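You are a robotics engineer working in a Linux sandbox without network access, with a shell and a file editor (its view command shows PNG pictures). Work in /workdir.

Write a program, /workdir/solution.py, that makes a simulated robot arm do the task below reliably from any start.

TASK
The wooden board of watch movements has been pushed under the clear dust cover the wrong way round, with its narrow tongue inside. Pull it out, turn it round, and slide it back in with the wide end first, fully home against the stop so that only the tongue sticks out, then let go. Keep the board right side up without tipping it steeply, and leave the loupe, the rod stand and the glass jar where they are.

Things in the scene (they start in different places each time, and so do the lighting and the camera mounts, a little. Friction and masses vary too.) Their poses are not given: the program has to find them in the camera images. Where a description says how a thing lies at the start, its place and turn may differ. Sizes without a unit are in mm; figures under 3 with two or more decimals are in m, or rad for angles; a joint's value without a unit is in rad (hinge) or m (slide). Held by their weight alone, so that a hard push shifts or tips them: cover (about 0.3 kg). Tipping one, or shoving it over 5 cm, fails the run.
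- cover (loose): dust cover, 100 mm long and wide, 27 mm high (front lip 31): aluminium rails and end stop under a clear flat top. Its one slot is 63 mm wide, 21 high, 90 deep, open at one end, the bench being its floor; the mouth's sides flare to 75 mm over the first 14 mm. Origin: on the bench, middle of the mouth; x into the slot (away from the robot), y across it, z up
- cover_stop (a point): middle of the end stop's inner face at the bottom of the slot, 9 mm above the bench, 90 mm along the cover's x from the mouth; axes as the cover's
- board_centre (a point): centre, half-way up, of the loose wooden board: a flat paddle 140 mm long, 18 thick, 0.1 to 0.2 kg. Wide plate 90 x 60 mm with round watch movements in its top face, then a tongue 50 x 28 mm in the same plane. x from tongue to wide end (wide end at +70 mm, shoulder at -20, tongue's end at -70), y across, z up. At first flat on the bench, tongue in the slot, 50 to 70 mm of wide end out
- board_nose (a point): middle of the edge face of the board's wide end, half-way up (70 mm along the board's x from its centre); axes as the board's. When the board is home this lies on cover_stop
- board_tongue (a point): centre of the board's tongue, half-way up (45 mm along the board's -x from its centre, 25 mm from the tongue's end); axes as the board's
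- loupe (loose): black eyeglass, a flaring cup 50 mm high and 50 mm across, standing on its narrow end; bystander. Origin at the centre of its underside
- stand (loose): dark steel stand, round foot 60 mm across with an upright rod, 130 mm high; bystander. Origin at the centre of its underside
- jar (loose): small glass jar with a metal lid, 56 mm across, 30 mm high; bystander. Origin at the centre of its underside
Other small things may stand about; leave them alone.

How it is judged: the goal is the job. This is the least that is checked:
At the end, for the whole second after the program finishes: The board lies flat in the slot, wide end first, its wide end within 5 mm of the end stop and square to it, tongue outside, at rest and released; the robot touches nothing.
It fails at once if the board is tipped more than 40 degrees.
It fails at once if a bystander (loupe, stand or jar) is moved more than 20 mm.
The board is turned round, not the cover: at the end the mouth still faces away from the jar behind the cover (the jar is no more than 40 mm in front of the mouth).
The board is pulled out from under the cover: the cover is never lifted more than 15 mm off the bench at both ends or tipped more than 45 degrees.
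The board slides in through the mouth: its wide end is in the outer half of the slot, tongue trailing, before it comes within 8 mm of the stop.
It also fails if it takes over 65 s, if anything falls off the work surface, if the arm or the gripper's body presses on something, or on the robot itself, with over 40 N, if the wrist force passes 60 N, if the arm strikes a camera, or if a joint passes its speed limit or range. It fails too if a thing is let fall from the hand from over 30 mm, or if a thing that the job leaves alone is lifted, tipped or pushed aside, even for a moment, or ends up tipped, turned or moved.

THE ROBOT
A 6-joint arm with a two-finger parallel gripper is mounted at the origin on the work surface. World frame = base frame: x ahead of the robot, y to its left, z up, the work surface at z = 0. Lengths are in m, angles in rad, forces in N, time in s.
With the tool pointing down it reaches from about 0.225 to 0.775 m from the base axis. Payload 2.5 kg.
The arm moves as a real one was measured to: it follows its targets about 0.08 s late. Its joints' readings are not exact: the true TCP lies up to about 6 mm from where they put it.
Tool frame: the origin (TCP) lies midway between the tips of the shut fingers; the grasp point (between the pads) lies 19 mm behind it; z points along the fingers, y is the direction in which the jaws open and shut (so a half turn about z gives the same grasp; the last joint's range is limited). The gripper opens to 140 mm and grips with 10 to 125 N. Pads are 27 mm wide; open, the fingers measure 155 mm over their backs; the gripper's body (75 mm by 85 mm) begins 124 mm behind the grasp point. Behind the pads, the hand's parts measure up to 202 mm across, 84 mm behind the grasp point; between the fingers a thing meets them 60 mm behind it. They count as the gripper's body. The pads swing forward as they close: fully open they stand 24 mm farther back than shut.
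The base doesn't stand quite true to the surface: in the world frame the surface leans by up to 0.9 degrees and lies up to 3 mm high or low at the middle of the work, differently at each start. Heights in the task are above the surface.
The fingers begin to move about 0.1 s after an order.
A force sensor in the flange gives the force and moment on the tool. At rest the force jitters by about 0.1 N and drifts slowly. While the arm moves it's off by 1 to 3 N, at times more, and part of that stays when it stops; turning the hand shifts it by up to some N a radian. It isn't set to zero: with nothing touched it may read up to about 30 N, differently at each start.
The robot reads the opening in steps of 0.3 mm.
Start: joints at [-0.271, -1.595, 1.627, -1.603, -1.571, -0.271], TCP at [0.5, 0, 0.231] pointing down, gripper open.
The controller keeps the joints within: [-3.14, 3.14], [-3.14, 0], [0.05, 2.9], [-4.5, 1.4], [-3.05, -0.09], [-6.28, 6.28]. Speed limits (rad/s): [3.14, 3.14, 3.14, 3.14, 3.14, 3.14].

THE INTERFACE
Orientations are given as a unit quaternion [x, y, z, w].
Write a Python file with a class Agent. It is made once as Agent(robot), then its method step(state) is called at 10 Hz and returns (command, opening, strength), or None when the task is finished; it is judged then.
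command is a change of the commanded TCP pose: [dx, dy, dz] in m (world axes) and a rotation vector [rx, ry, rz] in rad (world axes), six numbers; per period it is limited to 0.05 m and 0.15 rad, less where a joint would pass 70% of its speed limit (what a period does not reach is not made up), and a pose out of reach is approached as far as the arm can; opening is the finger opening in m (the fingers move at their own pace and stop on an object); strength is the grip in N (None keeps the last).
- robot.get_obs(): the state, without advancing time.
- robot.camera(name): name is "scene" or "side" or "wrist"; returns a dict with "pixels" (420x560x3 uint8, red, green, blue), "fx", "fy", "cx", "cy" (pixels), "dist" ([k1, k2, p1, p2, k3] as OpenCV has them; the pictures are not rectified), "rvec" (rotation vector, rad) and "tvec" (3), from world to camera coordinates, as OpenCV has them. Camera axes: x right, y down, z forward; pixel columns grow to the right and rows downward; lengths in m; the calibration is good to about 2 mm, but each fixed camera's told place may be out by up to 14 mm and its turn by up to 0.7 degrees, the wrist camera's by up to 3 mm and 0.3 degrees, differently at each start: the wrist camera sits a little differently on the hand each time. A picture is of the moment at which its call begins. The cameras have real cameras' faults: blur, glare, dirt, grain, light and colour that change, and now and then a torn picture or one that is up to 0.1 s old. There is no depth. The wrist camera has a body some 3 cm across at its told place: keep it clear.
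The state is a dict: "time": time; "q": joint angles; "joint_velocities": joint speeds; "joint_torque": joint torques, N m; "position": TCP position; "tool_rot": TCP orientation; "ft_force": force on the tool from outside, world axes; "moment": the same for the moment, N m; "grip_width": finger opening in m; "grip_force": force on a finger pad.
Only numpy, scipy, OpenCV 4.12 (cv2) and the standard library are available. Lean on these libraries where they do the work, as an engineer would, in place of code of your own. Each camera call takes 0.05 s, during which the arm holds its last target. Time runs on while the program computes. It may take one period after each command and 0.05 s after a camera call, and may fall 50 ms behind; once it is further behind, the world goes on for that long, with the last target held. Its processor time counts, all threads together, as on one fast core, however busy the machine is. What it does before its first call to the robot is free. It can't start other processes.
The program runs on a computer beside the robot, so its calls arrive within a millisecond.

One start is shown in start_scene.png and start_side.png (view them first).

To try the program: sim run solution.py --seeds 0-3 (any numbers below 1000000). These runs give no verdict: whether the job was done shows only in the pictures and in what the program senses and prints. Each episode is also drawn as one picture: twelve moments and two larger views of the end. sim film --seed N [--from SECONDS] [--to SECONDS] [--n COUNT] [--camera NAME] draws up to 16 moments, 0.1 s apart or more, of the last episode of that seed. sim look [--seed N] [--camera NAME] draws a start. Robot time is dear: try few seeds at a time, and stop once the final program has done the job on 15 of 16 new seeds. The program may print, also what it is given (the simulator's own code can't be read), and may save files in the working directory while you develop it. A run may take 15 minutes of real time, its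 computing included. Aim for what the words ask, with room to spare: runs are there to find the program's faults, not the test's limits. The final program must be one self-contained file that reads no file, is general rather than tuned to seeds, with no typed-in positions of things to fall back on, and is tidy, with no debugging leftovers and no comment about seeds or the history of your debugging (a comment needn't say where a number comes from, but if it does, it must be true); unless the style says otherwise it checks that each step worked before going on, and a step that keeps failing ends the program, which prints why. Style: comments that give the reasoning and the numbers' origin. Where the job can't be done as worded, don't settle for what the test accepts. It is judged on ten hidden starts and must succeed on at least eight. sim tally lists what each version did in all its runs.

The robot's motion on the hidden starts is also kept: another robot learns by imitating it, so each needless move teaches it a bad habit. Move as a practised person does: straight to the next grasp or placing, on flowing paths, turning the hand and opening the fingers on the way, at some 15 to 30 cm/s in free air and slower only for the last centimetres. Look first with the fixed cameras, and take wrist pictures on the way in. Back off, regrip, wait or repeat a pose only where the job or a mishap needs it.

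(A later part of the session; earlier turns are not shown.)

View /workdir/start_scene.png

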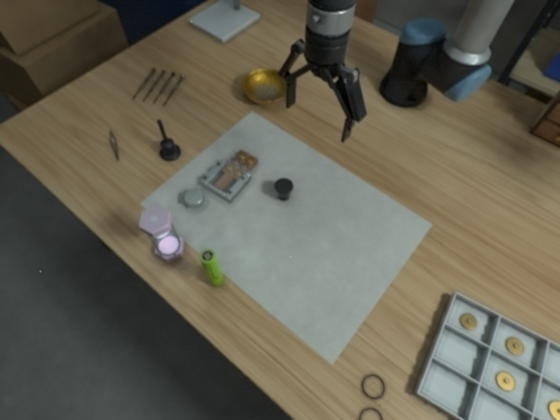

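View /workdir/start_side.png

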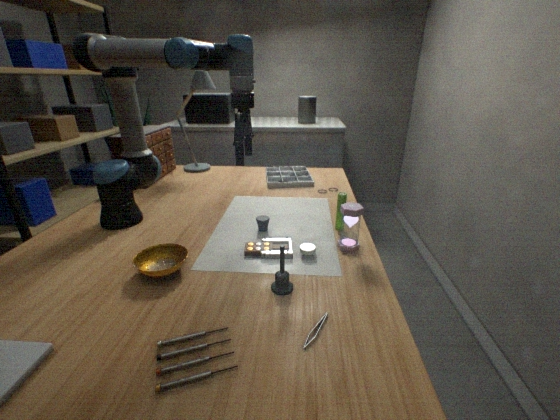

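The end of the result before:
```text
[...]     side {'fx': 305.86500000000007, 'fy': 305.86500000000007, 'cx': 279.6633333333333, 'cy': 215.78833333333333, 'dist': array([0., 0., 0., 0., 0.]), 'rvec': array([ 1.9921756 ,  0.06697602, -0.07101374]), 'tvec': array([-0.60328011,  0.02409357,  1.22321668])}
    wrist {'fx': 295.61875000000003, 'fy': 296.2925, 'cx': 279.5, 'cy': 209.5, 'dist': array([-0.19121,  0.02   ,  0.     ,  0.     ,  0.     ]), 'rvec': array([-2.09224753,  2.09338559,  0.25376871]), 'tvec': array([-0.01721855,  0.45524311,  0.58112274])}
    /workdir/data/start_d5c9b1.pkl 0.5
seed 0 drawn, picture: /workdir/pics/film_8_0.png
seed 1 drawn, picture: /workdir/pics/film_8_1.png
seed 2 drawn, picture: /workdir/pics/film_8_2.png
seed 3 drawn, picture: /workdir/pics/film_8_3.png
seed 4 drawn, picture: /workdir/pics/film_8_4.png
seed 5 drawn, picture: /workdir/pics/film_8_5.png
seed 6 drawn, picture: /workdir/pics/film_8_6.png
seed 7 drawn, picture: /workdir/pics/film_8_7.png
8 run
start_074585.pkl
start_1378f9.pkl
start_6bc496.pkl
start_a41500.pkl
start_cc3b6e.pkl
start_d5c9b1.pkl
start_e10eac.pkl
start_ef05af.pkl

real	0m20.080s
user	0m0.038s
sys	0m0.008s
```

```bash
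cd /workdir; i=0; for h in cc3b6e ef05af 1378f9 074585 6bc496 a41500 e10eac d5c9b1; do mv data/start_$h.pkl data/s$i.pkl; i=$((i+1)); done
cat > v.py <<'E'
import pickle,cv2,numpy as np
def rect(c,z=0.018,x0=0.2,x1=0.85,y0=-0.45,y1=0.45,res=0.002):
    xs=np.arange(x1,x0,-res); ys=np.arange(y1,y0,-res)
    X,Y=np.meshgrid(xs,ys,indexing='ij')
    P=np.stack([X,Y,X*0+z],-1).reshape(-1,3)
    uv=cv2.projectPoints(P,c['rvec'],c['tvec'],np.array([[c['fx'],0,c['cx']],[0,c['fy'],c['cy']],[0,0,1]]),c['dist'])[0].reshape(*X.shape,2).astype(np.float32)
    return cv2.remap(c['pixels'],uv,None,cv2.INTER_CUBIC)
def grid(I,n):
    I=list(I)
    while len(I)%n: I.append(I[0]*0)
    return np.vstack([np.hstack(I[i:i+n]) for i in range(0,len(I),n)])
def save(f,I): cv2.imwrite(f,I[...,::-1])
if __name__=='__main__':
    D=[pickle.load(open(f'data/s{i}.pkl','rb')) for i in range(8)]
    save('m.png',grid([d[2][1]['wrist']['pixels'] for d in D]+[D[0][0][1]['wrist']['pixels']],3))
    save('m2.png',grid([rect(d[0][1]['scene']) for d in D],3))
    for n in ('scene','side','wrist'):
        c=D[0][0][1][n]; R=cv2.Rodrigues(c['rvec'])[0]; print(n,-R.T@c['tvec'],R)
E
python3 v.py
```

View /workdir/m.png

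View /workdir/m2.png

```text
scene [0.97793439 0.30091654 0.89484191] [[-0.65498136  0.75538405  0.01985817]
 [ 0.6562783   0.58168192 -0.48056731]
 [-0.37456402 -0.30173014 -0.87673298]]
side [ 0.72386201 -1.05164981  0.49038112] [[ 0.9959817   0.0894548   0.00427592]
 [ 0.03903809 -0.39068532 -0.91969615]
 [-0.08060069  0.91616746 -0.39260757]]
wrist [ 0.58112395 -0.01727591  0.45524252] [[-4.84315056e-04 -9.99999763e-01  4.88342902e-04]
 [-9.70918129e-01  5.87145085e-04  2.39411031e-01]
 [-2.39411261e-01 -3.58190610e-04 -9.70918184e-01]]
```

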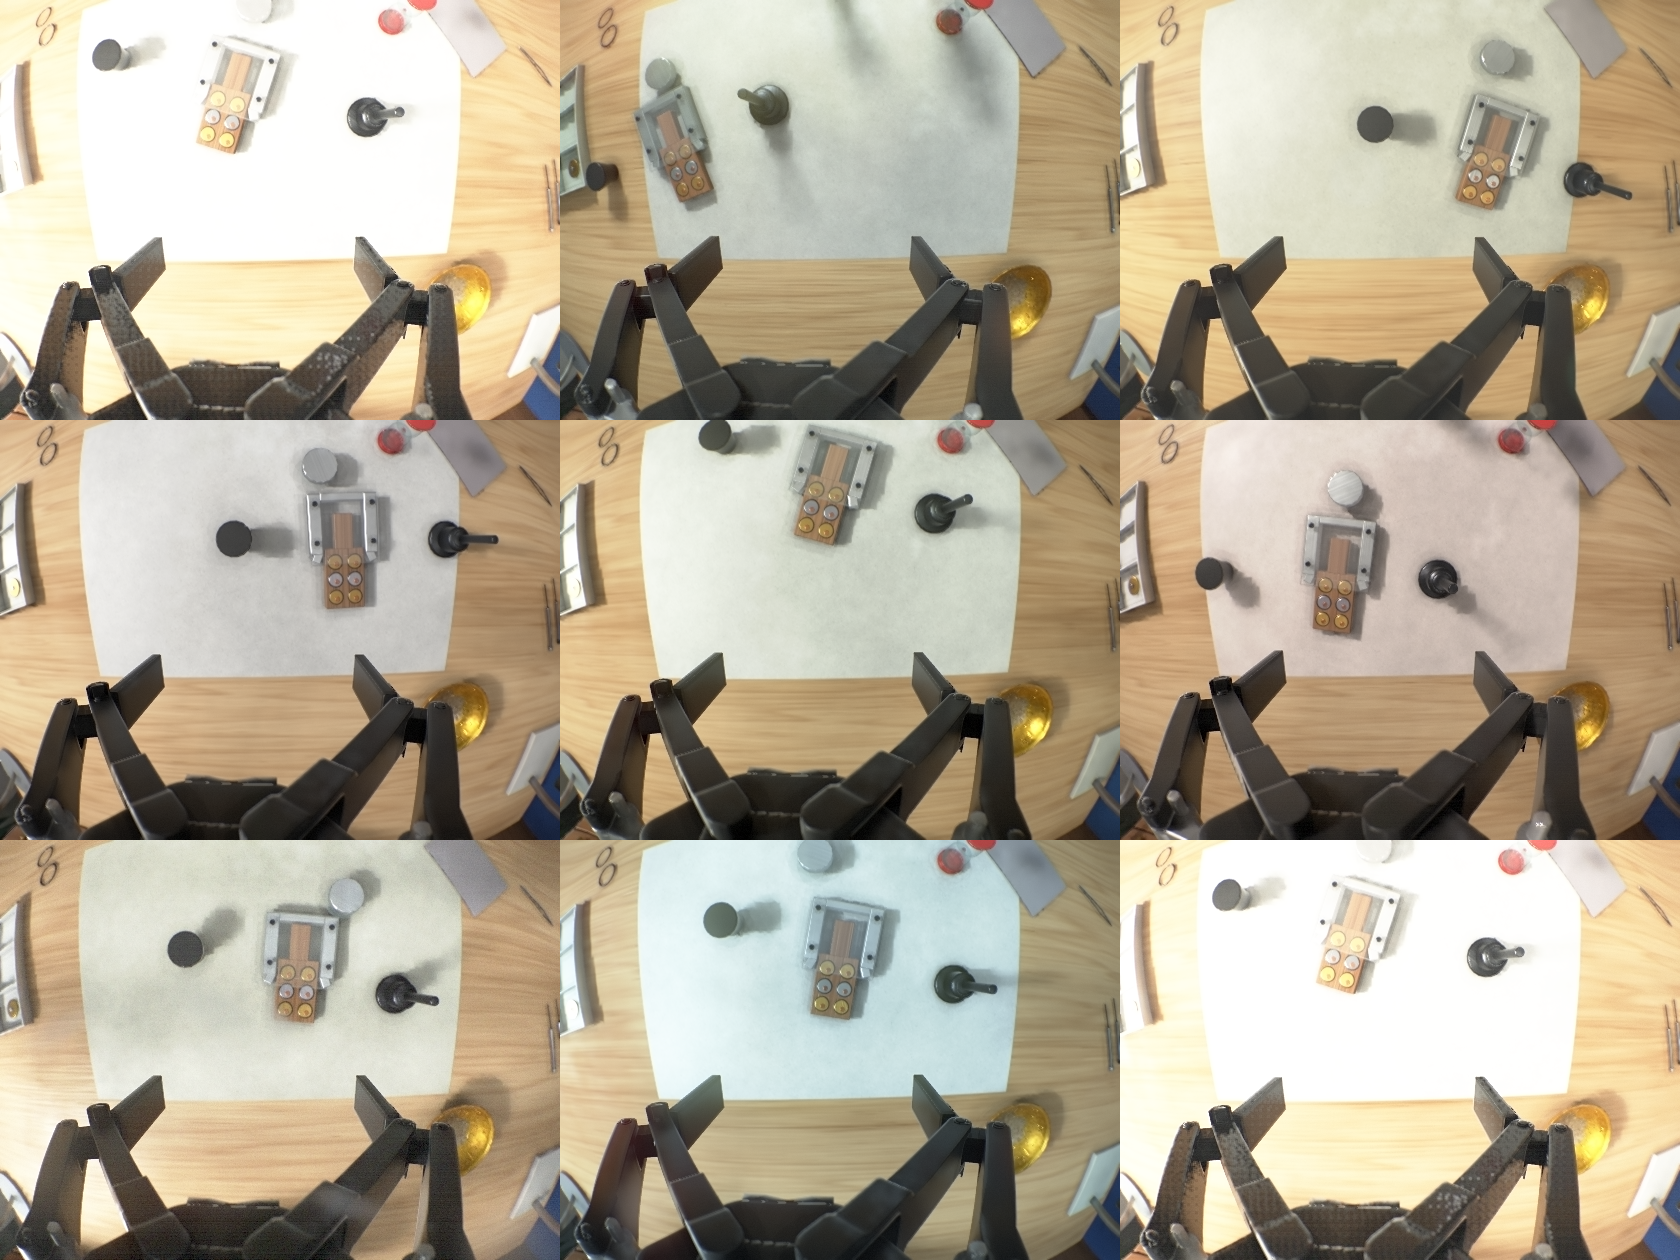

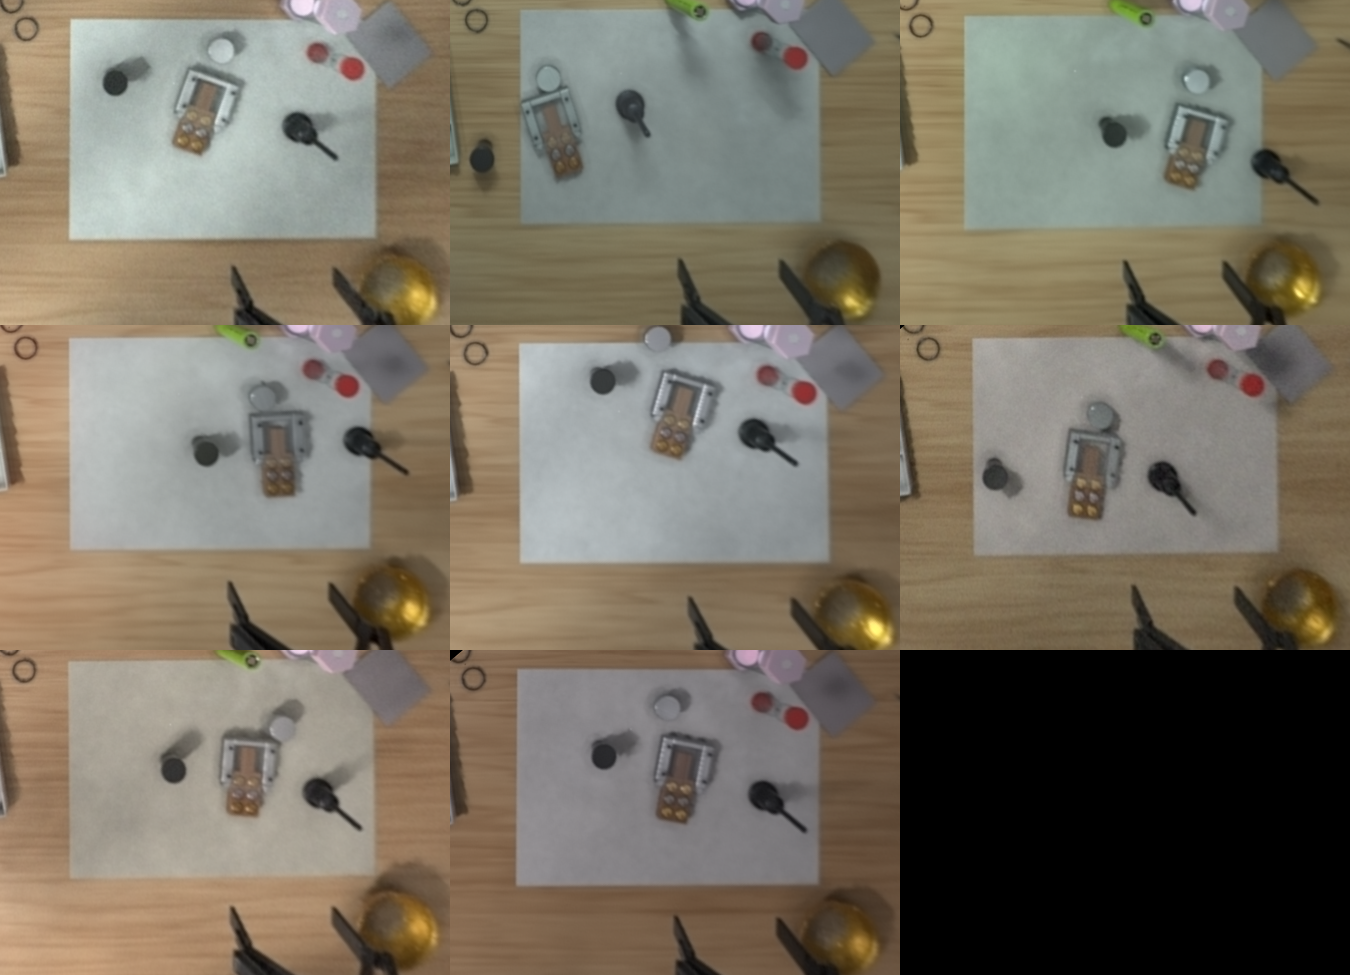

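```bash
cd /workdir; cat > coarse.py <<'E'
import cv2,numpy as np
def project(c,P):
    R=cv2.Rodrigues(np.asarray(c['rvec'],float))[0]
    p=P@R.T+c['tvec']; x=p[...,0]/p[...,2]; y=p[...,1]/p[...,2]
    r=x*x+y*y; k=c['dist']; g=1+r*(k[0]+r*(k[1]+r*k[4]))
    return np.stack([c['fx']*x*g+c['cx'],c['fy']*y*g+c['cy']],-1)
def coarse(c):
    res=0.003
    xs=np.arange(0.25,0.92,res); ys=np.arange(-0.5,0.5,res)
    X,Y=np.meshgrid(xs,ys,indexing='ij')
    uv=project(c,np.stack([X,Y,X*0+0.018],-1)).astype(np.float32)
    L=np.log(c['pixels'].astype(np.float32)+10)
    W=cv2.remap(L[...,0]-L[...,2],uv,None,cv2.INTER_LINEAR,borderMode=cv2.BORDER_REPLICATE)
    n=31; g=np.arange(-n,n+1)*res; A,B=np.meshgrid(g,g,indexing='ij')
    out=[]
    for a in np.radians(np.arange(-50,51,5)):
        u=-(A*np.cos(a)+B*np.sin(a)); v=-A*np.sin(a)+B*np.cos(a)
        board=((u>-.02)&(u<.07)&(abs(v)<.03))|((abs(u)<.07)&(abs(v)<.014))
        m=(abs(u)<.085)&(abs(v)<.048)
        T=(board-board[m].mean())*m; T=(T/np.linalg.norm(T)).astype(np.float32); m=m.astype(np.float32)
        num=cv2.matchTemplate(W,T,cv2.TM_CCORR)
        s1=cv2.matchTemplate(W,m,cv2.TM_CCORR); s2=cv2.matchTemplate(W*W,m,cv2.TM_CCORR)
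        S=num/np.sqrt(np.maximum(s2-s1*s1/m.sum(),0)+m.sum()*0.03**2)
        i,j=np.unravel_index(S.argmax(),S.shape)
        out.append((S[i,j],xs[i+n],ys[j+n],a,S,i,j))
    b=max(out,key=lambda o:o[0]); M=np.max([o[4] for o in out],0); M[max(0,b[5]-20):b[5]+20,max(0,b[6]-20):b[6]+20]=0
    return b[:4]+(M.max(),)
if __name__=='__main__':
    import pickle,time
    cv2.setNumThreads(1)
    for i in range(8):
        d=pickle.load(open(f'data/s{i}.pkl','rb'))
        t=time.time(); print(i,np.round(coarse(d[0][1]['scene']),3),np.round(coarse(d[0][1]['wrist']),3),time.time()-t)
E
python3 coarse.py
```

```text
0 [ 0.803  0.616  0.055 -0.349  0.498] [ 0.796  0.631  0.058 -0.262  0.634] 0.13072943687438965
1 [0.82  0.571 0.232 0.349 0.498] [0.776 0.559 0.232 0.349 0.546] 0.11545467376708984
2 [ 0.786  0.544 -0.128 -0.349  0.501] [ 0.819  0.547 -0.149 -0.262  0.541] 0.1046450138092041
3 [ 0.819  0.577 -0.104  0.087  0.53 ] [ 0.819  0.577 -0.113  0.087  0.611] 0.10145163536071777
4 [ 0.797  0.655  0.001 -0.262  0.514] [ 0.819  0.673  0.001 -0.262  0.633] 0.10122394561767578
5 [ 0.794  0.532  0.076 -0.087  0.505] [ 0.792  0.538  0.079 -0.087  0.628] 0.09661173820495605
6 [ 0.767  0.586 -0.041 -0.087  0.554] [ 0.8    0.586 -0.044 -0.087  0.53 ] 0.10389232635498047
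7 [ 0.816  0.577 -0.005 -0.175  0.47 ] [ 0.826  0.592 -0.014 -0.175  0.568] 0.10691618919372559
```

```bash
cd /workdir; cat > probe1.py <<'E'
import pickle, numpy as np, cv2
from scipy.spatial.transform import Rotation as Rot
exec(open('/workdir/coarse.py').read().split("if __name__")[0])
class Agent:
    def __init__(s, robot): s.r=robot; s.g=s.run(); s.pics=[]; s.log=[]
    def step(s, st):
        s.st=st; o=next(s.g,None); s.log.append((st,s.p.copy(),s.w))
        if o is None: pickle.dump((s.pics,s.log),open('/workdir/data/p1.pkl','wb'))
        return o
    def to(s,p):
        d=p-s.p; s.p=p.copy(); return [d[0],d[1],d[2],0,0,d[3]],s.w,40
    def move(s,p,n,w=3):
        p0=s.p.copy()
        for i in range(1,n+1+w):
            u=min(1,i/n); yield s.to(p0+(np.array(p)-p0)*(3*u*u-2*u**3))
    def pic(s): s.pics.append((s.r.get_obs(),s.r.camera('wrist')))
    def run(s):
        s.p=np.r_[s.st['position'],0]; s.w=.14
        s.pic(); _,x,y,a,_=coarse(s.pics[0][1]); e=np.array([np.cos(a),np.sin(a)]); c=np.array([x,y])
        s.w=.09
        for d,z in ((-.04,.12),(-.04,.05),(-.1,.05),(0.03,.05)):
            yield from s.move([*(c+e*d),z,a],10); s.pic()
        yield from s.move([*(c-e*.11),.05,a],8)
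        s.w=.06
        yield from s.move([*(c-e*.11),.015,a],6,6); s.pic()
        f0=s.st['ft_force'].copy()
        for i in range(70):
            yield s.to(s.p-[0,0,.0005,0]); f=s.st['ft_force']-f0
            print(s.p[2].round(4),s.st['position'][2].round(4),f.round(1),s.st['grip_width'])
            if f[2]>8: break
        yield from s.move([*(c-e*.11),.05,a],6)
        yield from s.move([*(c-e*.06),.05,a+np.pi],34); s.pic()
        s.w=.028
        yield from s.move([*(c-e*.06),.04,a+np.pi],8); s.pic()
E
sim run probe1.py --seeds 3; python3 -c "
from v import *
P,L=pickle.load(open('data/p1.pkl','rb'))
save('m.png',grid([p[1]['pixels'] for p in P],3))
save('m2.png',cv2.resize(P[2][1]['pixels'][:300,120:440],None,fx=4,fy=4,interpolation=cv2.INTER_CUBIC))
np.set_printoptions(suppress=True,precision=4,linewidth=200)
for st,p,w in L[:30]+L[-50:]: print(round(st['time'],2),p,st['position'],st['grip_width'],(st['ft_force']-L[0][0]['ft_force']).round(1),st['q'][5].round(3))
"
```

View /workdir/m.png

View /workdir/m2.png

```text
seed 3: ran (19.2 s)
  peaks (forces smoothed over 0.04 s; joint_speed as a share of its limit): {'wrist_N': 10.96, 'joint_speed': 0.43}
  printed:
    0.0145 0.0149 [-0.4 -0.1  0.3] 0.060048
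    0.014 0.0144 [-0.3  0.2  0.1] 0.060048
    0.0135 0.0139 [-0.1 -0.   0.2] 0.060048
    0.013 0.0134 [-0.3 -0.3 -0.1] 0.060048
    0.0125 0.0129 [-0.3  0.   0.4] 0.060048
    0.012 0.0124 [-0.1 -0.7  0.3] 0.060048
    0.0115 0.0119 [-0.5 -0.1 -0.1] 0.060048
    0.011 0.0114 [-0.   0.4 -0.3] 0.060048
    0.0105 0.0109 [-0.2  0.5 -0.1] 0.060048
    0.01 0.0104 [-0.5  0.8  0.1] 0.060048
    0.0095 0.0099 [-0.3  0.6 -0.2] 0.060048
    0.009 0.0094 [ 0.4  0.4 -0.1] 0.060048
    0.0085 0.0089 [0.1 0.8 0.1] 0.060048
    0.008 0.0084 [-0.5  0.3 -0. ] 0.060048
    0.0075 0.0079 [-0.8  0.5  0.6] 0.060048
    0.007 0.0074 [-0.7  0.2  0.1] 0.060048
    0.0065 0.0069 [-0.3 -0.1  0.7] 0.060048
    0.006 0.0064 [-0.6  0.2  0.5] 0.060048
    0.0055 0.0059 [-0.7  0.1  0.5] 0.060048
    0.005 0.0054 [-0.2  0.2  0.5] 0.060048
    0.0045 0.0049 [-0.3  0.1  0.6] 0.060048
    0.004 0.0044 [-0.2  0.3  0.5] 0.060048
    0.0035 0.0039 [0.2 0.7 0.3] 0.060048
    0.003 0.0034 [-0.3  0.   0.6] 0.060048
    0.0025 0.0029 [-0.4 -0.4  0.5] 0.060048
    0.002 0.0024 [-0.5  0.2 -0.3] 0.060048
    0.0015 0.0019 [-1.1  0.2  0.8] 0.060048
    0.001 0.0014 [-0.7  0.6  0.1] 0.060048
    0.0005 0.0009 [-0.2  0.  -0.1] 0.060048
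    -0.0 0.0004 [-0.3  0.2  0.2] 0.060048
    -0.0005 -0.0001 [-0.4 -0.   0.2] 0.060048
    -0.001 -0.0006 [0.1 0.2 0.3] 0.060048
    -0.0015 -0.0011 [0.1 0.1 0.2] 0.060048
    -0.002 -0.0016 [0.  0.5 0.3] 0.060048
    -0.0025 -0.0021 [-0.3 -0.2 -0.5] 0.060048
    -0.003 -0.0026 [-0.3  0.2 -0.3] 0.060048
    -0.0035 -0.0031 [-0.7  0.5 -0.6] 0.060048
    -0.004 -0.0036 [-0.6  0.1 -0.3] 0.060048
    -0.0045 -0.0041 [-0.6  0.1 -0.1] 0.060048
    -0.005 -0.0046 [-0.7  0.2 -0.3] 0.060048
    -0.0055 -0.0051 [-0.2  0.2 -0.3] 0.060048
    -0.006 -0.0056 [ 0.1  0.5 -0.2] 0.060048
    -0.0065 -0.0059 [-4.5  1.9 10.4] 0.060048
seed 3 drawn, picture: /workdir/pics/film_9_3.png
1 run
0.0 [ 0.5011 -0.0032  0.2281  0.0024] [0.5    0.     0.2312] 0.140112 [0. 0. 0.] -0.271
0.15 [ 0.5039 -0.0121  0.2196  0.0091] [ 0.5004 -0.001   0.2303] 0.140112 [-0.6  0.2  0.3] -0.274
0.25 [ 0.508  -0.0251  0.2072  0.0188] [ 0.5021 -0.0058  0.2258] 0.11759399999999999 [-1.2  1.1 -0.4] -0.287
0.35 [ 0.5131 -0.041   0.1921  0.0307] [ 0.5053 -0.0156  0.2165] 0.09257399999999999 [-0.6  0.2 -1.8] -0.311
0.45 [ 0.5186 -0.0582  0.1756  0.0436] [ 0.5096 -0.0292  0.2034] 0.090072 [-1.1 -0.1 -0.3] -0.345
0.55 [ 0.5241 -0.0755  0.1591  0.0565] [ 0.5147 -0.0453  0.188 ] 0.090072 [0.2 0.4 0.8] -0.384
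0.65 [ 0.5291 -0.0913  0.144   0.0684] [ 0.5202 -0.0625  0.1716] 0.090072 [0.2 0.  0. ] -0.425
0.75 [ 0.5333 -0.1044  0.1316  0.0782] [ 0.5254 -0.0793  0.1555] 0.090072 [-0.3  0.2 -0.4] -0.464
0.85 [ 0.5361 -0.1132  0.1231  0.0848] [ 0.5301 -0.0944  0.1411] 0.090072 [-0.3  1.8 -1.9] -0.498
0.95 [ 0.5372 -0.1165  0.12    0.0873] [ 0.5338 -0.1063  0.1296] 0.090072 [ 0.2 -0.1 -1.2] -0.524
1.05 [ 0.5372 -0.1165  0.12    0.0873] [ 0.536  -0.1137  0.1225] 0.090072 [-0.1 -0.2 -2.2] -0.541
1.15 [ 0.5372 -0.1165  0.12    0.0873] [ 0.5369 -0.1163  0.12  ] 0.090072 [ 0.1 -0.  -1.1] -0.546
1.25 [ 0.5372 -0.1165  0.12    0.0873] [ 0.5371 -0.1165  0.1199] 0.090072 [-0.2 -0.1 -0.6] -0.547
1.35 [ 0.5372 -0.1165  0.118   0.0873] [ 0.5371 -0.1165  0.12  ] 0.090072 [-0.3  0.  -0.7] -0.547
1.5 [ 0.5372 -0.1165  0.1127  0.0873] [ 0.5372 -0.1165  0.1194] 0.090072 [-0.7 -0.5 -0.7] -0.547
1.6 [ 0.5372 -0.1165  0.1049  0.0873] [ 0.5372 -0.1165  0.1165] 0.090072 [-0.8 -0.9  0.7] -0.547
1.7 [ 0.5372 -0.1165  0.0954  0.0873] [ 0.5373 -0.1166  0.1107] 0.090072 [-0.2 -0.2  0.8] -0.547
1.8 [ 0.5372 -0.1165  0.085   0.0873] [ 0.5372 -0.1165  0.1025] 0.090072 [ 0.  -1.  -0.5] -0.547
1.9 [ 0.5372 -0.1165  0.0746  0.0873] [ 0.5372 -0.1165  0.0928] 0.090072 [-0.3 -1.  -1.3] -0.547
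2.0 [ 0.5372 -0.1165  0.0651  0.0873] [ 0.5372 -0.1165  0.0824] 0.090072 [-0.5 -0.2  0.3] -0.547
2.1 [ 0.5372 -0.1165  0.0573  0.0873] [ 0.5372 -0.1165  0.0723] 0.090072 [-1.5 -0.8 -0.5] -0.547
2.2 [ 0.5372 -0.1165  0.052   0.0873] [ 0.5371 -0.1165  0.0633] 0.090072 [-0.7  0.7 -1.1] -0.547
2.3 [ 0.5372 -0.1165  0.05    0.0873] [ 0.5371 -0.1165  0.0561] 0.090072 [ 0.2 -0.7 -0.6] -0.547
2.4 [ 0.5372 -0.1165  0.05    0.0873] [ 0.5371 -0.1165  0.0516] 0.090072 [-0.3 -1.1 -0.1] -0.547
2.5 [ 0.5372 -0.1165  0.05    0.0873] [ 0.537  -0.1165  0.0501] 0.090072 [-0.  -0.8 -1.3] -0.547
2.6 [ 0.5372 -0.1165  0.05    0.0873] [ 0.5371 -0.1165  0.05  ] 0.090072 [-0.1 -0.5 -1. ] -0.547
2.7 [ 0.5355 -0.1166  0.05    0.0873] [ 0.5371 -0.1165  0.05  ] 0.090072 [-0.5 -0.3 -1.1] -0.547
2.85 [ 0.5309 -0.117   0.05    0.0873] [ 0.5366 -0.1166  0.05  ] 0.090072 [ 0.6 -0.5 -0.4] -0.548
2.95 [ 0.5242 -0.1176  0.05    0.0873] [ 0.5341 -0.1168  0.0499] 0.090072 [ 0.  -0.2 -1.3] -0.55
3.05 [ 0.5161 -0.1183  0.05    0.0873] [ 0.5291 -0.1172  0.05  ] 0.090072 [ 0.1 -0.6 -0.5] -0.555
12.9 [ 0.4674 -0.1226  0.05    0.0873] [ 0.4675 -0.1226  0.0501] 0.060048 [-0.6  0.4 -0.9] -0.625
13.0 [ 0.4675 -0.1226  0.05    0.0953] [ 0.4674 -0.1226  0.05  ] 0.060048 [-0.5  0.1 -1.1] -0.625
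13.1 [ 0.4679 -0.1225  0.05    0.1186] [ 0.4675 -0.1226  0.05  ] 0.060048 [-0.6  0.1 -1.1] -0.627
13.2 [ 0.4685 -0.1225  0.05    0.1563] [ 0.4677 -0.1225  0.05  ] 0.060048 [-0.3 -0.1 -1. ] -0.64
13.3 [ 0.4693 -0.1224  0.05    0.2075] [ 0.4681 -0.1225  0.05  ] 0.060048 [-1.  -0.4 -1.4] -0.666
13.4 [ 0.4703 -0.1223  0.05    0.2711] [ 0.4687 -0.1225  0.05  ] 0.060048 [-0.9 -0.6 -0.5] -0.706
13.5 [ 0.4715 -0.1222  0.05    0.3462] [ 0.4696 -0.1225  0.05  ] 0.060048 [ 0.3  0.8 -1. ] -0.759
13.6 [ 0.4729 -0.1221  0.05    0.4319] [ 0.4706 -0.1223  0.05  ] 0.060048 [-0.6 -0.9 -2.7] -0.824
13.7 [ 0.4744 -0.122   0.05    0.5272] [ 0.4719 -0.1222  0.05  ] 0.060048 [-1.  -0.3 -0.9] -0.9
13.8 [ 0.476  -0.1218  0.05    0.6311] [ 0.4733 -0.1221  0.05  ] 0.060048 [-1.6 -0.2  0.2] -0.987
13.9 [ 0.4778 -0.1217  0.05    0.7427] [ 0.4748 -0.122   0.05  ] 0.060048 [-1.7 -0.3 -1.6] -1.082
14.0 [ 0.4797 -0.1215  0.05    0.861 ] [ 0.4765 -0.1218  0.05  ] 0.060048 [-1.6  0.6 -0.2] -1.186
14.1 [ 0.4817 -0.1213  0.05    0.985 ] [ 0.4783 -0.1217  0.05  ] 0.060048 [-2.2  0.4 -0.6] -1.297
14.2 [ 0.4837 -0.1212  0.05    1.1139] [ 0.4802 -0.1215  0.05  ] 0.060048 [-1.4  0.2 -1.9] -1.414
14.3 [ 0.4858 -0.121   0.05    1.2466] [ 0.4822 -0.1213  0.05  ] 0.060048 [-1.1  0.8 -0.7] -1.537
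14.4 [ 0.4879 -0.1208  0.05    1.3821] [ 0.4842 -0.1211  0.05  ] 0.060048 [-1.8 -0.2 -0.9] -1.664
14.5 [ 0.4901 -0.1206  0.05    1.5196] [ 0.4863 -0.121   0.05  ] 0.060048 [-2.   0.3 -0.7] -1.795
14.6 [ 0.4923 -0.1204  0.05    1.6581] [ 0.4885 -0.1208  0.05  ] 0.060048 [-1.8 -0.9 -0.9] -1.928
14.7 [ 0.4945 -0.1202  0.05    1.7965] [ 0.4907 -0.1206  0.05  ] 0.060048 [-2.9 -0.1 -0.3] -2.063
14.8 [ 0.4967 -0.12    0.05    1.934 ] [ 0.4929 -0.1204  0.05  ] 0.060048 [-2.1 -1.2 -0.7] -2.199
14.9 [ 0.4988 -0.1198  0.05    2.0695] [ 0.4951 -0.1202  0.05  ] 0.060048 [-3.3 -1.5 -1.4] -2.335
15.0 [ 0.501  -0.1197  0.05    2.2022] [ 0.4972 -0.12    0.05  ] 0.060048 [-2.4 -1.1 -1.5] -2.469
15.1 [ 0.503  -0.1195  0.05    2.3311] [ 0.4994 -0.1198  0.05  ] 0.060048 [-1.9 -1.2  0.9] -2.602
15.2 [ 0.505  -0.1193  0.05    2.4551] [ 0.5015 -0.1196  0.05  ] 0.060048 [-2.7 -1.2  0.6] -2.731
15.3 [ 0.5068 -0.1191  0.05    2.5734] [ 0.5035 -0.1195  0.05  ] 0.060048 [-2.8 -2.3 -1.1] -2.856
15.4 [ 0.5086 -0.119   0.05    2.685 ] [ 0.5054 -0.1193  0.05  ] 0.060048 [-1.7 -0.4 -2. ] -2.977
15.5 [ 0.5103 -0.1188  0.05    2.7889] [ 0.5073 -0.1191  0.05  ] 0.060048 [-1.3 -0.9 -0.6] -3.091
15.6 [ 0.5118 -0.1187  0.05    2.8842] [ 0.509 -0.119  0.05 ] 0.060048 [-2.3 -0.8 -1.5] -3.199
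15.7 [ 0.5131 -0.1186  0.05    2.9699] [ 0.5106 -0.1188  0.05  ] 0.060048 [-0.3 -2.6 -1.4] -3.299
15.8 [ 0.5143 -0.1185  0.05    3.045 ] [ 0.5121 -0.1187  0.05  ] 0.060048 [-1.7 -2.2 -0.5] -3.39
15.9 [ 0.5153 -0.1184  0.05    3.1086] [ 0.5134 -0.1186  0.05  ] 0.060048 [-2.9 -1.9 -0.8] -3.471
16.0 [ 0.5161 -0.1183  0.05    3.1598] [ 0.5145 -0.1185  0.05  ] 0.060048 [-1.3 -2.1 -1.5] -3.542
16.1 [ 0.5167 -0.1183  0.05    3.1975] [ 0.5155 -0.1184  0.05  ] 0.060048 [-2.5 -1.9 -1.2] -3.602
16.2 [ 0.5171 -0.1182  0.05    3.2209] [ 0.5163 -0.1183  0.05  ] 0.060048 [-1.8 -1.8 -0.6] -3.649
16.3 [ 0.5172 -0.1182  0.05    3.2289] [ 0.5168 -0.1183  0.05  ] 0.060048 [-1.8 -2.3  0. ] -3.682
16.4 [ 0.5172 -0.1182  0.05    3.2289] [ 0.5171 -0.1182  0.05  ] 0.060048 [-2.4 -2.6 -0.5] -3.701
16.5 [ 0.5172 -0.1182  0.05    3.2289] [ 0.5172 -0.1183  0.05  ] 0.060048 [-2.3 -2.3 -0.6] -3.708
16.6 [ 0.5172 -0.1182  0.05    3.2289] [ 0.5172 -0.1183  0.05  ] 0.060048 [-2.5 -2.  -1. ] -3.709
16.7 [ 0.5172 -0.1182  0.0496  3.2289] [ 0.5172 -0.1183  0.05  ] 0.060048 [-2.3 -2.1 -0.6] -3.709
16.85 [ 0.5172 -0.1182  0.0484  3.2289] [ 0.5172 -0.1182  0.0499] 0.060048 [-2.3 -2.1 -1.1] -3.709
16.95 [ 0.5172 -0.1182  0.0468  3.2289] [ 0.5172 -0.1183  0.0493] 0.03753 [-2.5 -1.4 -0.4] -3.709
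17.05 [ 0.5172 -0.1182  0.045   3.2289] [ 0.5172 -0.1183  0.048 ] 0.028078 [-1.7 -1.4 -0.2] -3.709
17.15 [ 0.5172 -0.1182  0.0432  3.2289] [ 0.5172 -0.1183  0.0464] 0.028078 [-1.1 -1.5 -0.3] -3.709
17.25 [ 0.5172 -0.1182  0.0416  3.2289] [ 0.5173 -0.1182  0.0446] 0.028078 [-1.2 -1.9 -0.8] -3.709
17.35 [ 0.5172 -0.1182  0.0404  3.2289] [ 0.5172 -0.1182  0.0428] 0.028078 [-1.6 -1.7 -0. ] -3.709
17.45 [ 0.5172 -0.1182  0.04    3.2289] [ 0.5172 -0.1182  0.0413] 0.028078 [-1.5 -1.9 -0.8] -3.709
17.55 [ 0.5172 -0.1182  0.04    3.2289] [ 0.5172 -0.1182  0.0404] 0.028078 [-1.6 -2.  -0.9] -3.709
17.65 [ 0.5172 -0.1182  0.04    3.2289] [ 0.5172 -0.1182  0.04  ] 0.028078 [-1.1 -2.  -0.6] -3.709
17.75 [ 0.5172 -0.1182  0.04    3.2289] [ 0.5172 -0.1183  0.04  ] 0.028078 [-1.2 -2.  -0.5] -3.709
17.85 [ 0.5172 -0.1182  0.04    3.2289] [ 0.5172 -0.1182  0.04  ] 0.028078 [-1.2 -1.7 -0.2] -3.709
```

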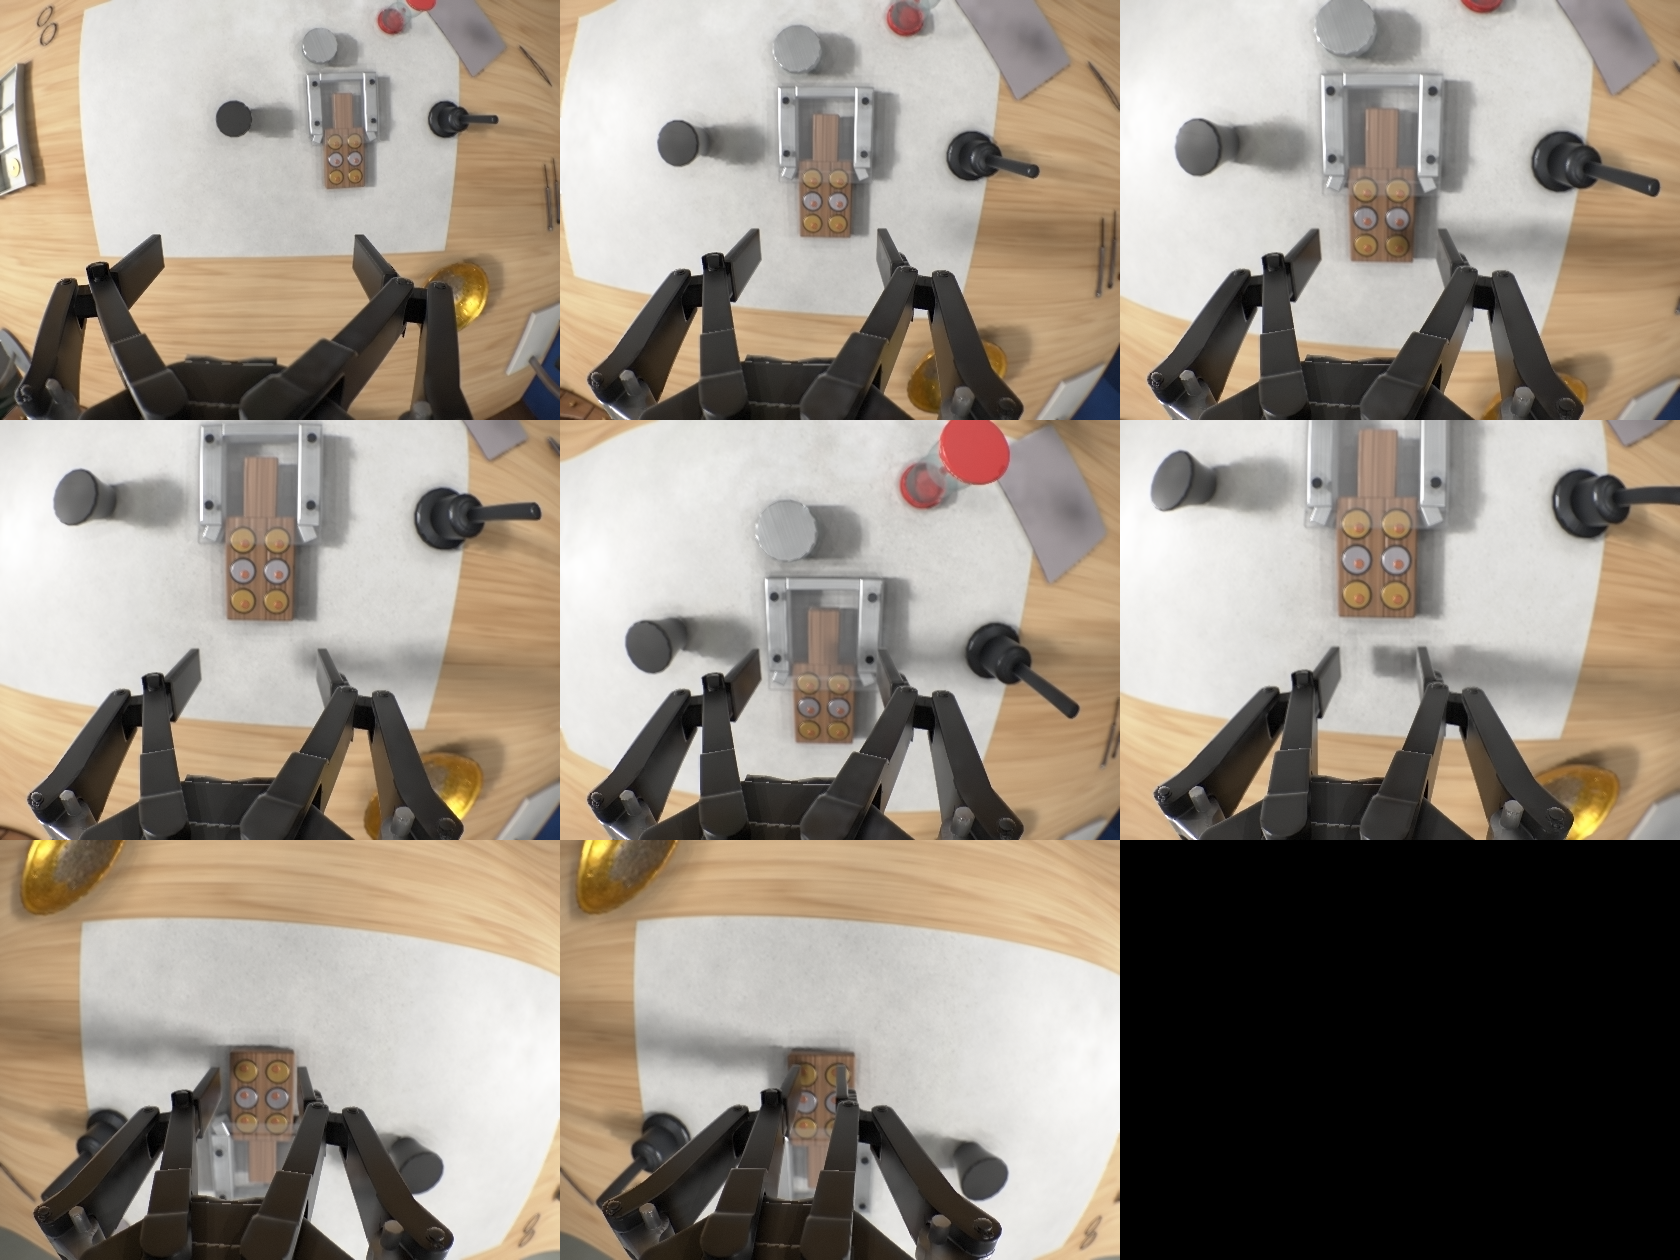

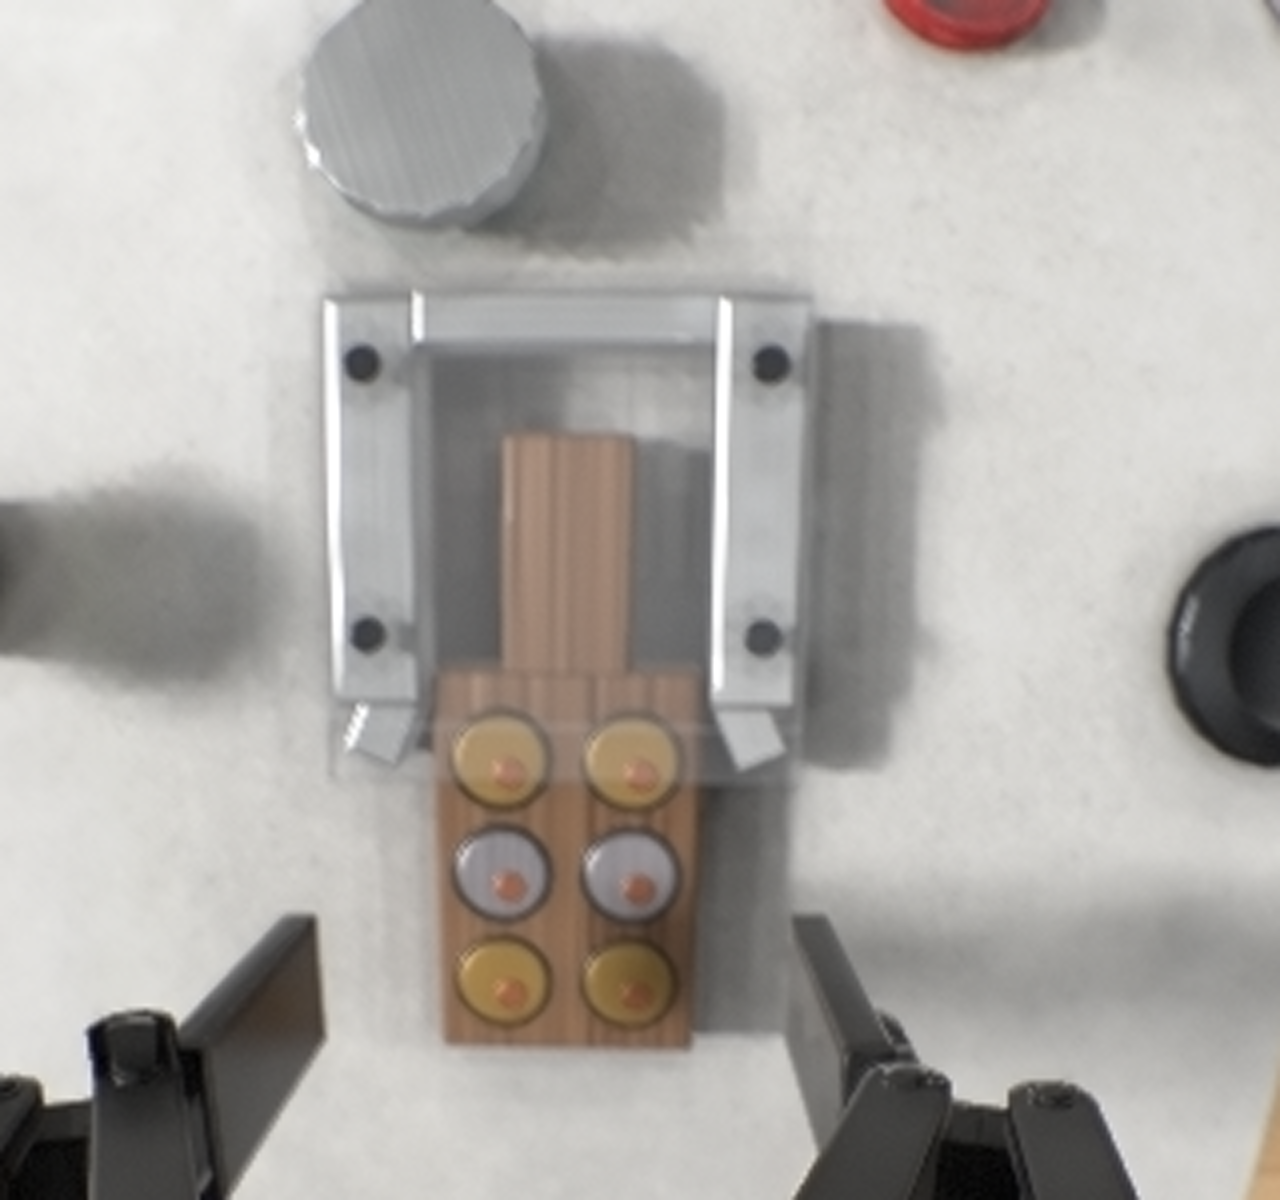

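```bash
cd /workdir; cat > m1.py <<'E'
from v import *; from coarse import *
from scipy.spatial.transform import Rotation as Rot
from scipy.ndimage import map_coordinates, gaussian_filter1d
np.set_printoptions(suppress=True,precision=2,linewidth=200)
ims=[];A=[]
for i in range(8):
    d=pickle.load(open(f'data/s{i}.pkl','rb'))
    for k in range(3):
        st=d[k][0]; c=d[k][1]['wrist']; R=Rot.from_quat(st['tool_rot']).as_matrix()
        g=c['pixels'].mean(2)
        def samp(P):
            uv=project(c,P@R.T+st['position']); return map_coordinates(g,[uv[...,1],uv[...,0]],order=1)
        t=np.arange(-.006,.006,.0001); o=[]
        for s in(-1,1):
            T,U=np.meshgrid(t,np.linspace(-.002,.008,11))
            p=samp(np.stack([U,s*(.07-T),T*0-.024],-1)).mean(0); e=t[gaussian_filter1d(p,5,order=1).argmax()]
            T,U=np.meshgrid(t,np.linspace(.0015,.0045,5))
            p=samp(np.stack([.0135+T,s*(.07-e+U),T*0-.024],-1)).mean(0); f=t[gaussian_filter1d(p,5,order=1).argmax()]
            o+=[e*1e3,f*1e3]
            if k==0:
                X,Y=np.meshgrid(np.arange(.025,-.02,-.00015),s*.07+np.arange(-.015,.015,.00015),indexing='ij')
                ims.append(cv2.remap(c['pixels'],project(c,np.stack([X,Y,X*0-.024],-1)@R.T+st['position']).astype('f4'),None,cv2.INTER_CUBIC))
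        print(i,np.array(o)); A.append(o)
print(np.mean(A,0),np.std(A,0))
save('m.png',grid(ims,8))
E
python3 m1.py
```

View /workdir/m.png

```text
0 [ 0.  -2.4 -2.3 -1.8]
0 [ 0.  -2.4 -2.3 -1.8]
0 [ 0.  -2.4 -2.3 -1.8]
1 [-2.1 -1.6  0.9 -1.3]
1 [-2.1 -1.6  0.9 -1.3]
1 [-2.2 -1.6  0.9 -1.2]
2 [ 1.  -1.6 -1.8 -1.9]
2 [ 1.  -1.6 -1.8 -1.9]
2 [ 1.  -1.6 -1.7 -1.9]
3 [-0.6 -0.2 -1.5  0. ]
3 [-0.6 -0.2 -1.4  0. ]
3 [-0.6 -0.2 -1.4  0. ]
4 [ 1.1  1.2 -0.6  1.8]
4 [ 1.1  1.2 -0.6  1.8]
4 [ 1.1  1.1 -0.6  1.8]
5 [ 1.4  2.9 -1.6  2.6]
5 [ 1.4  2.9 -1.6  2.6]
5 [ 1.4  2.9 -1.6  2.6]
6 [-0.1 -1.  -2.7 -0.6]
6 [-0.1 -1.  -2.7 -0.6]
6 [ 0.  -1.  -2.7 -0.6]
7 [-0.9 -0.7 -0.6 -0.1]
7 [-0.9 -0.7 -0.6 -0.1]
7 [-0.9 -0.7 -0.6 -0.1]
[-0.02 -0.43 -1.26 -0.16] [1.11 1.61 1.07 1.53]
```

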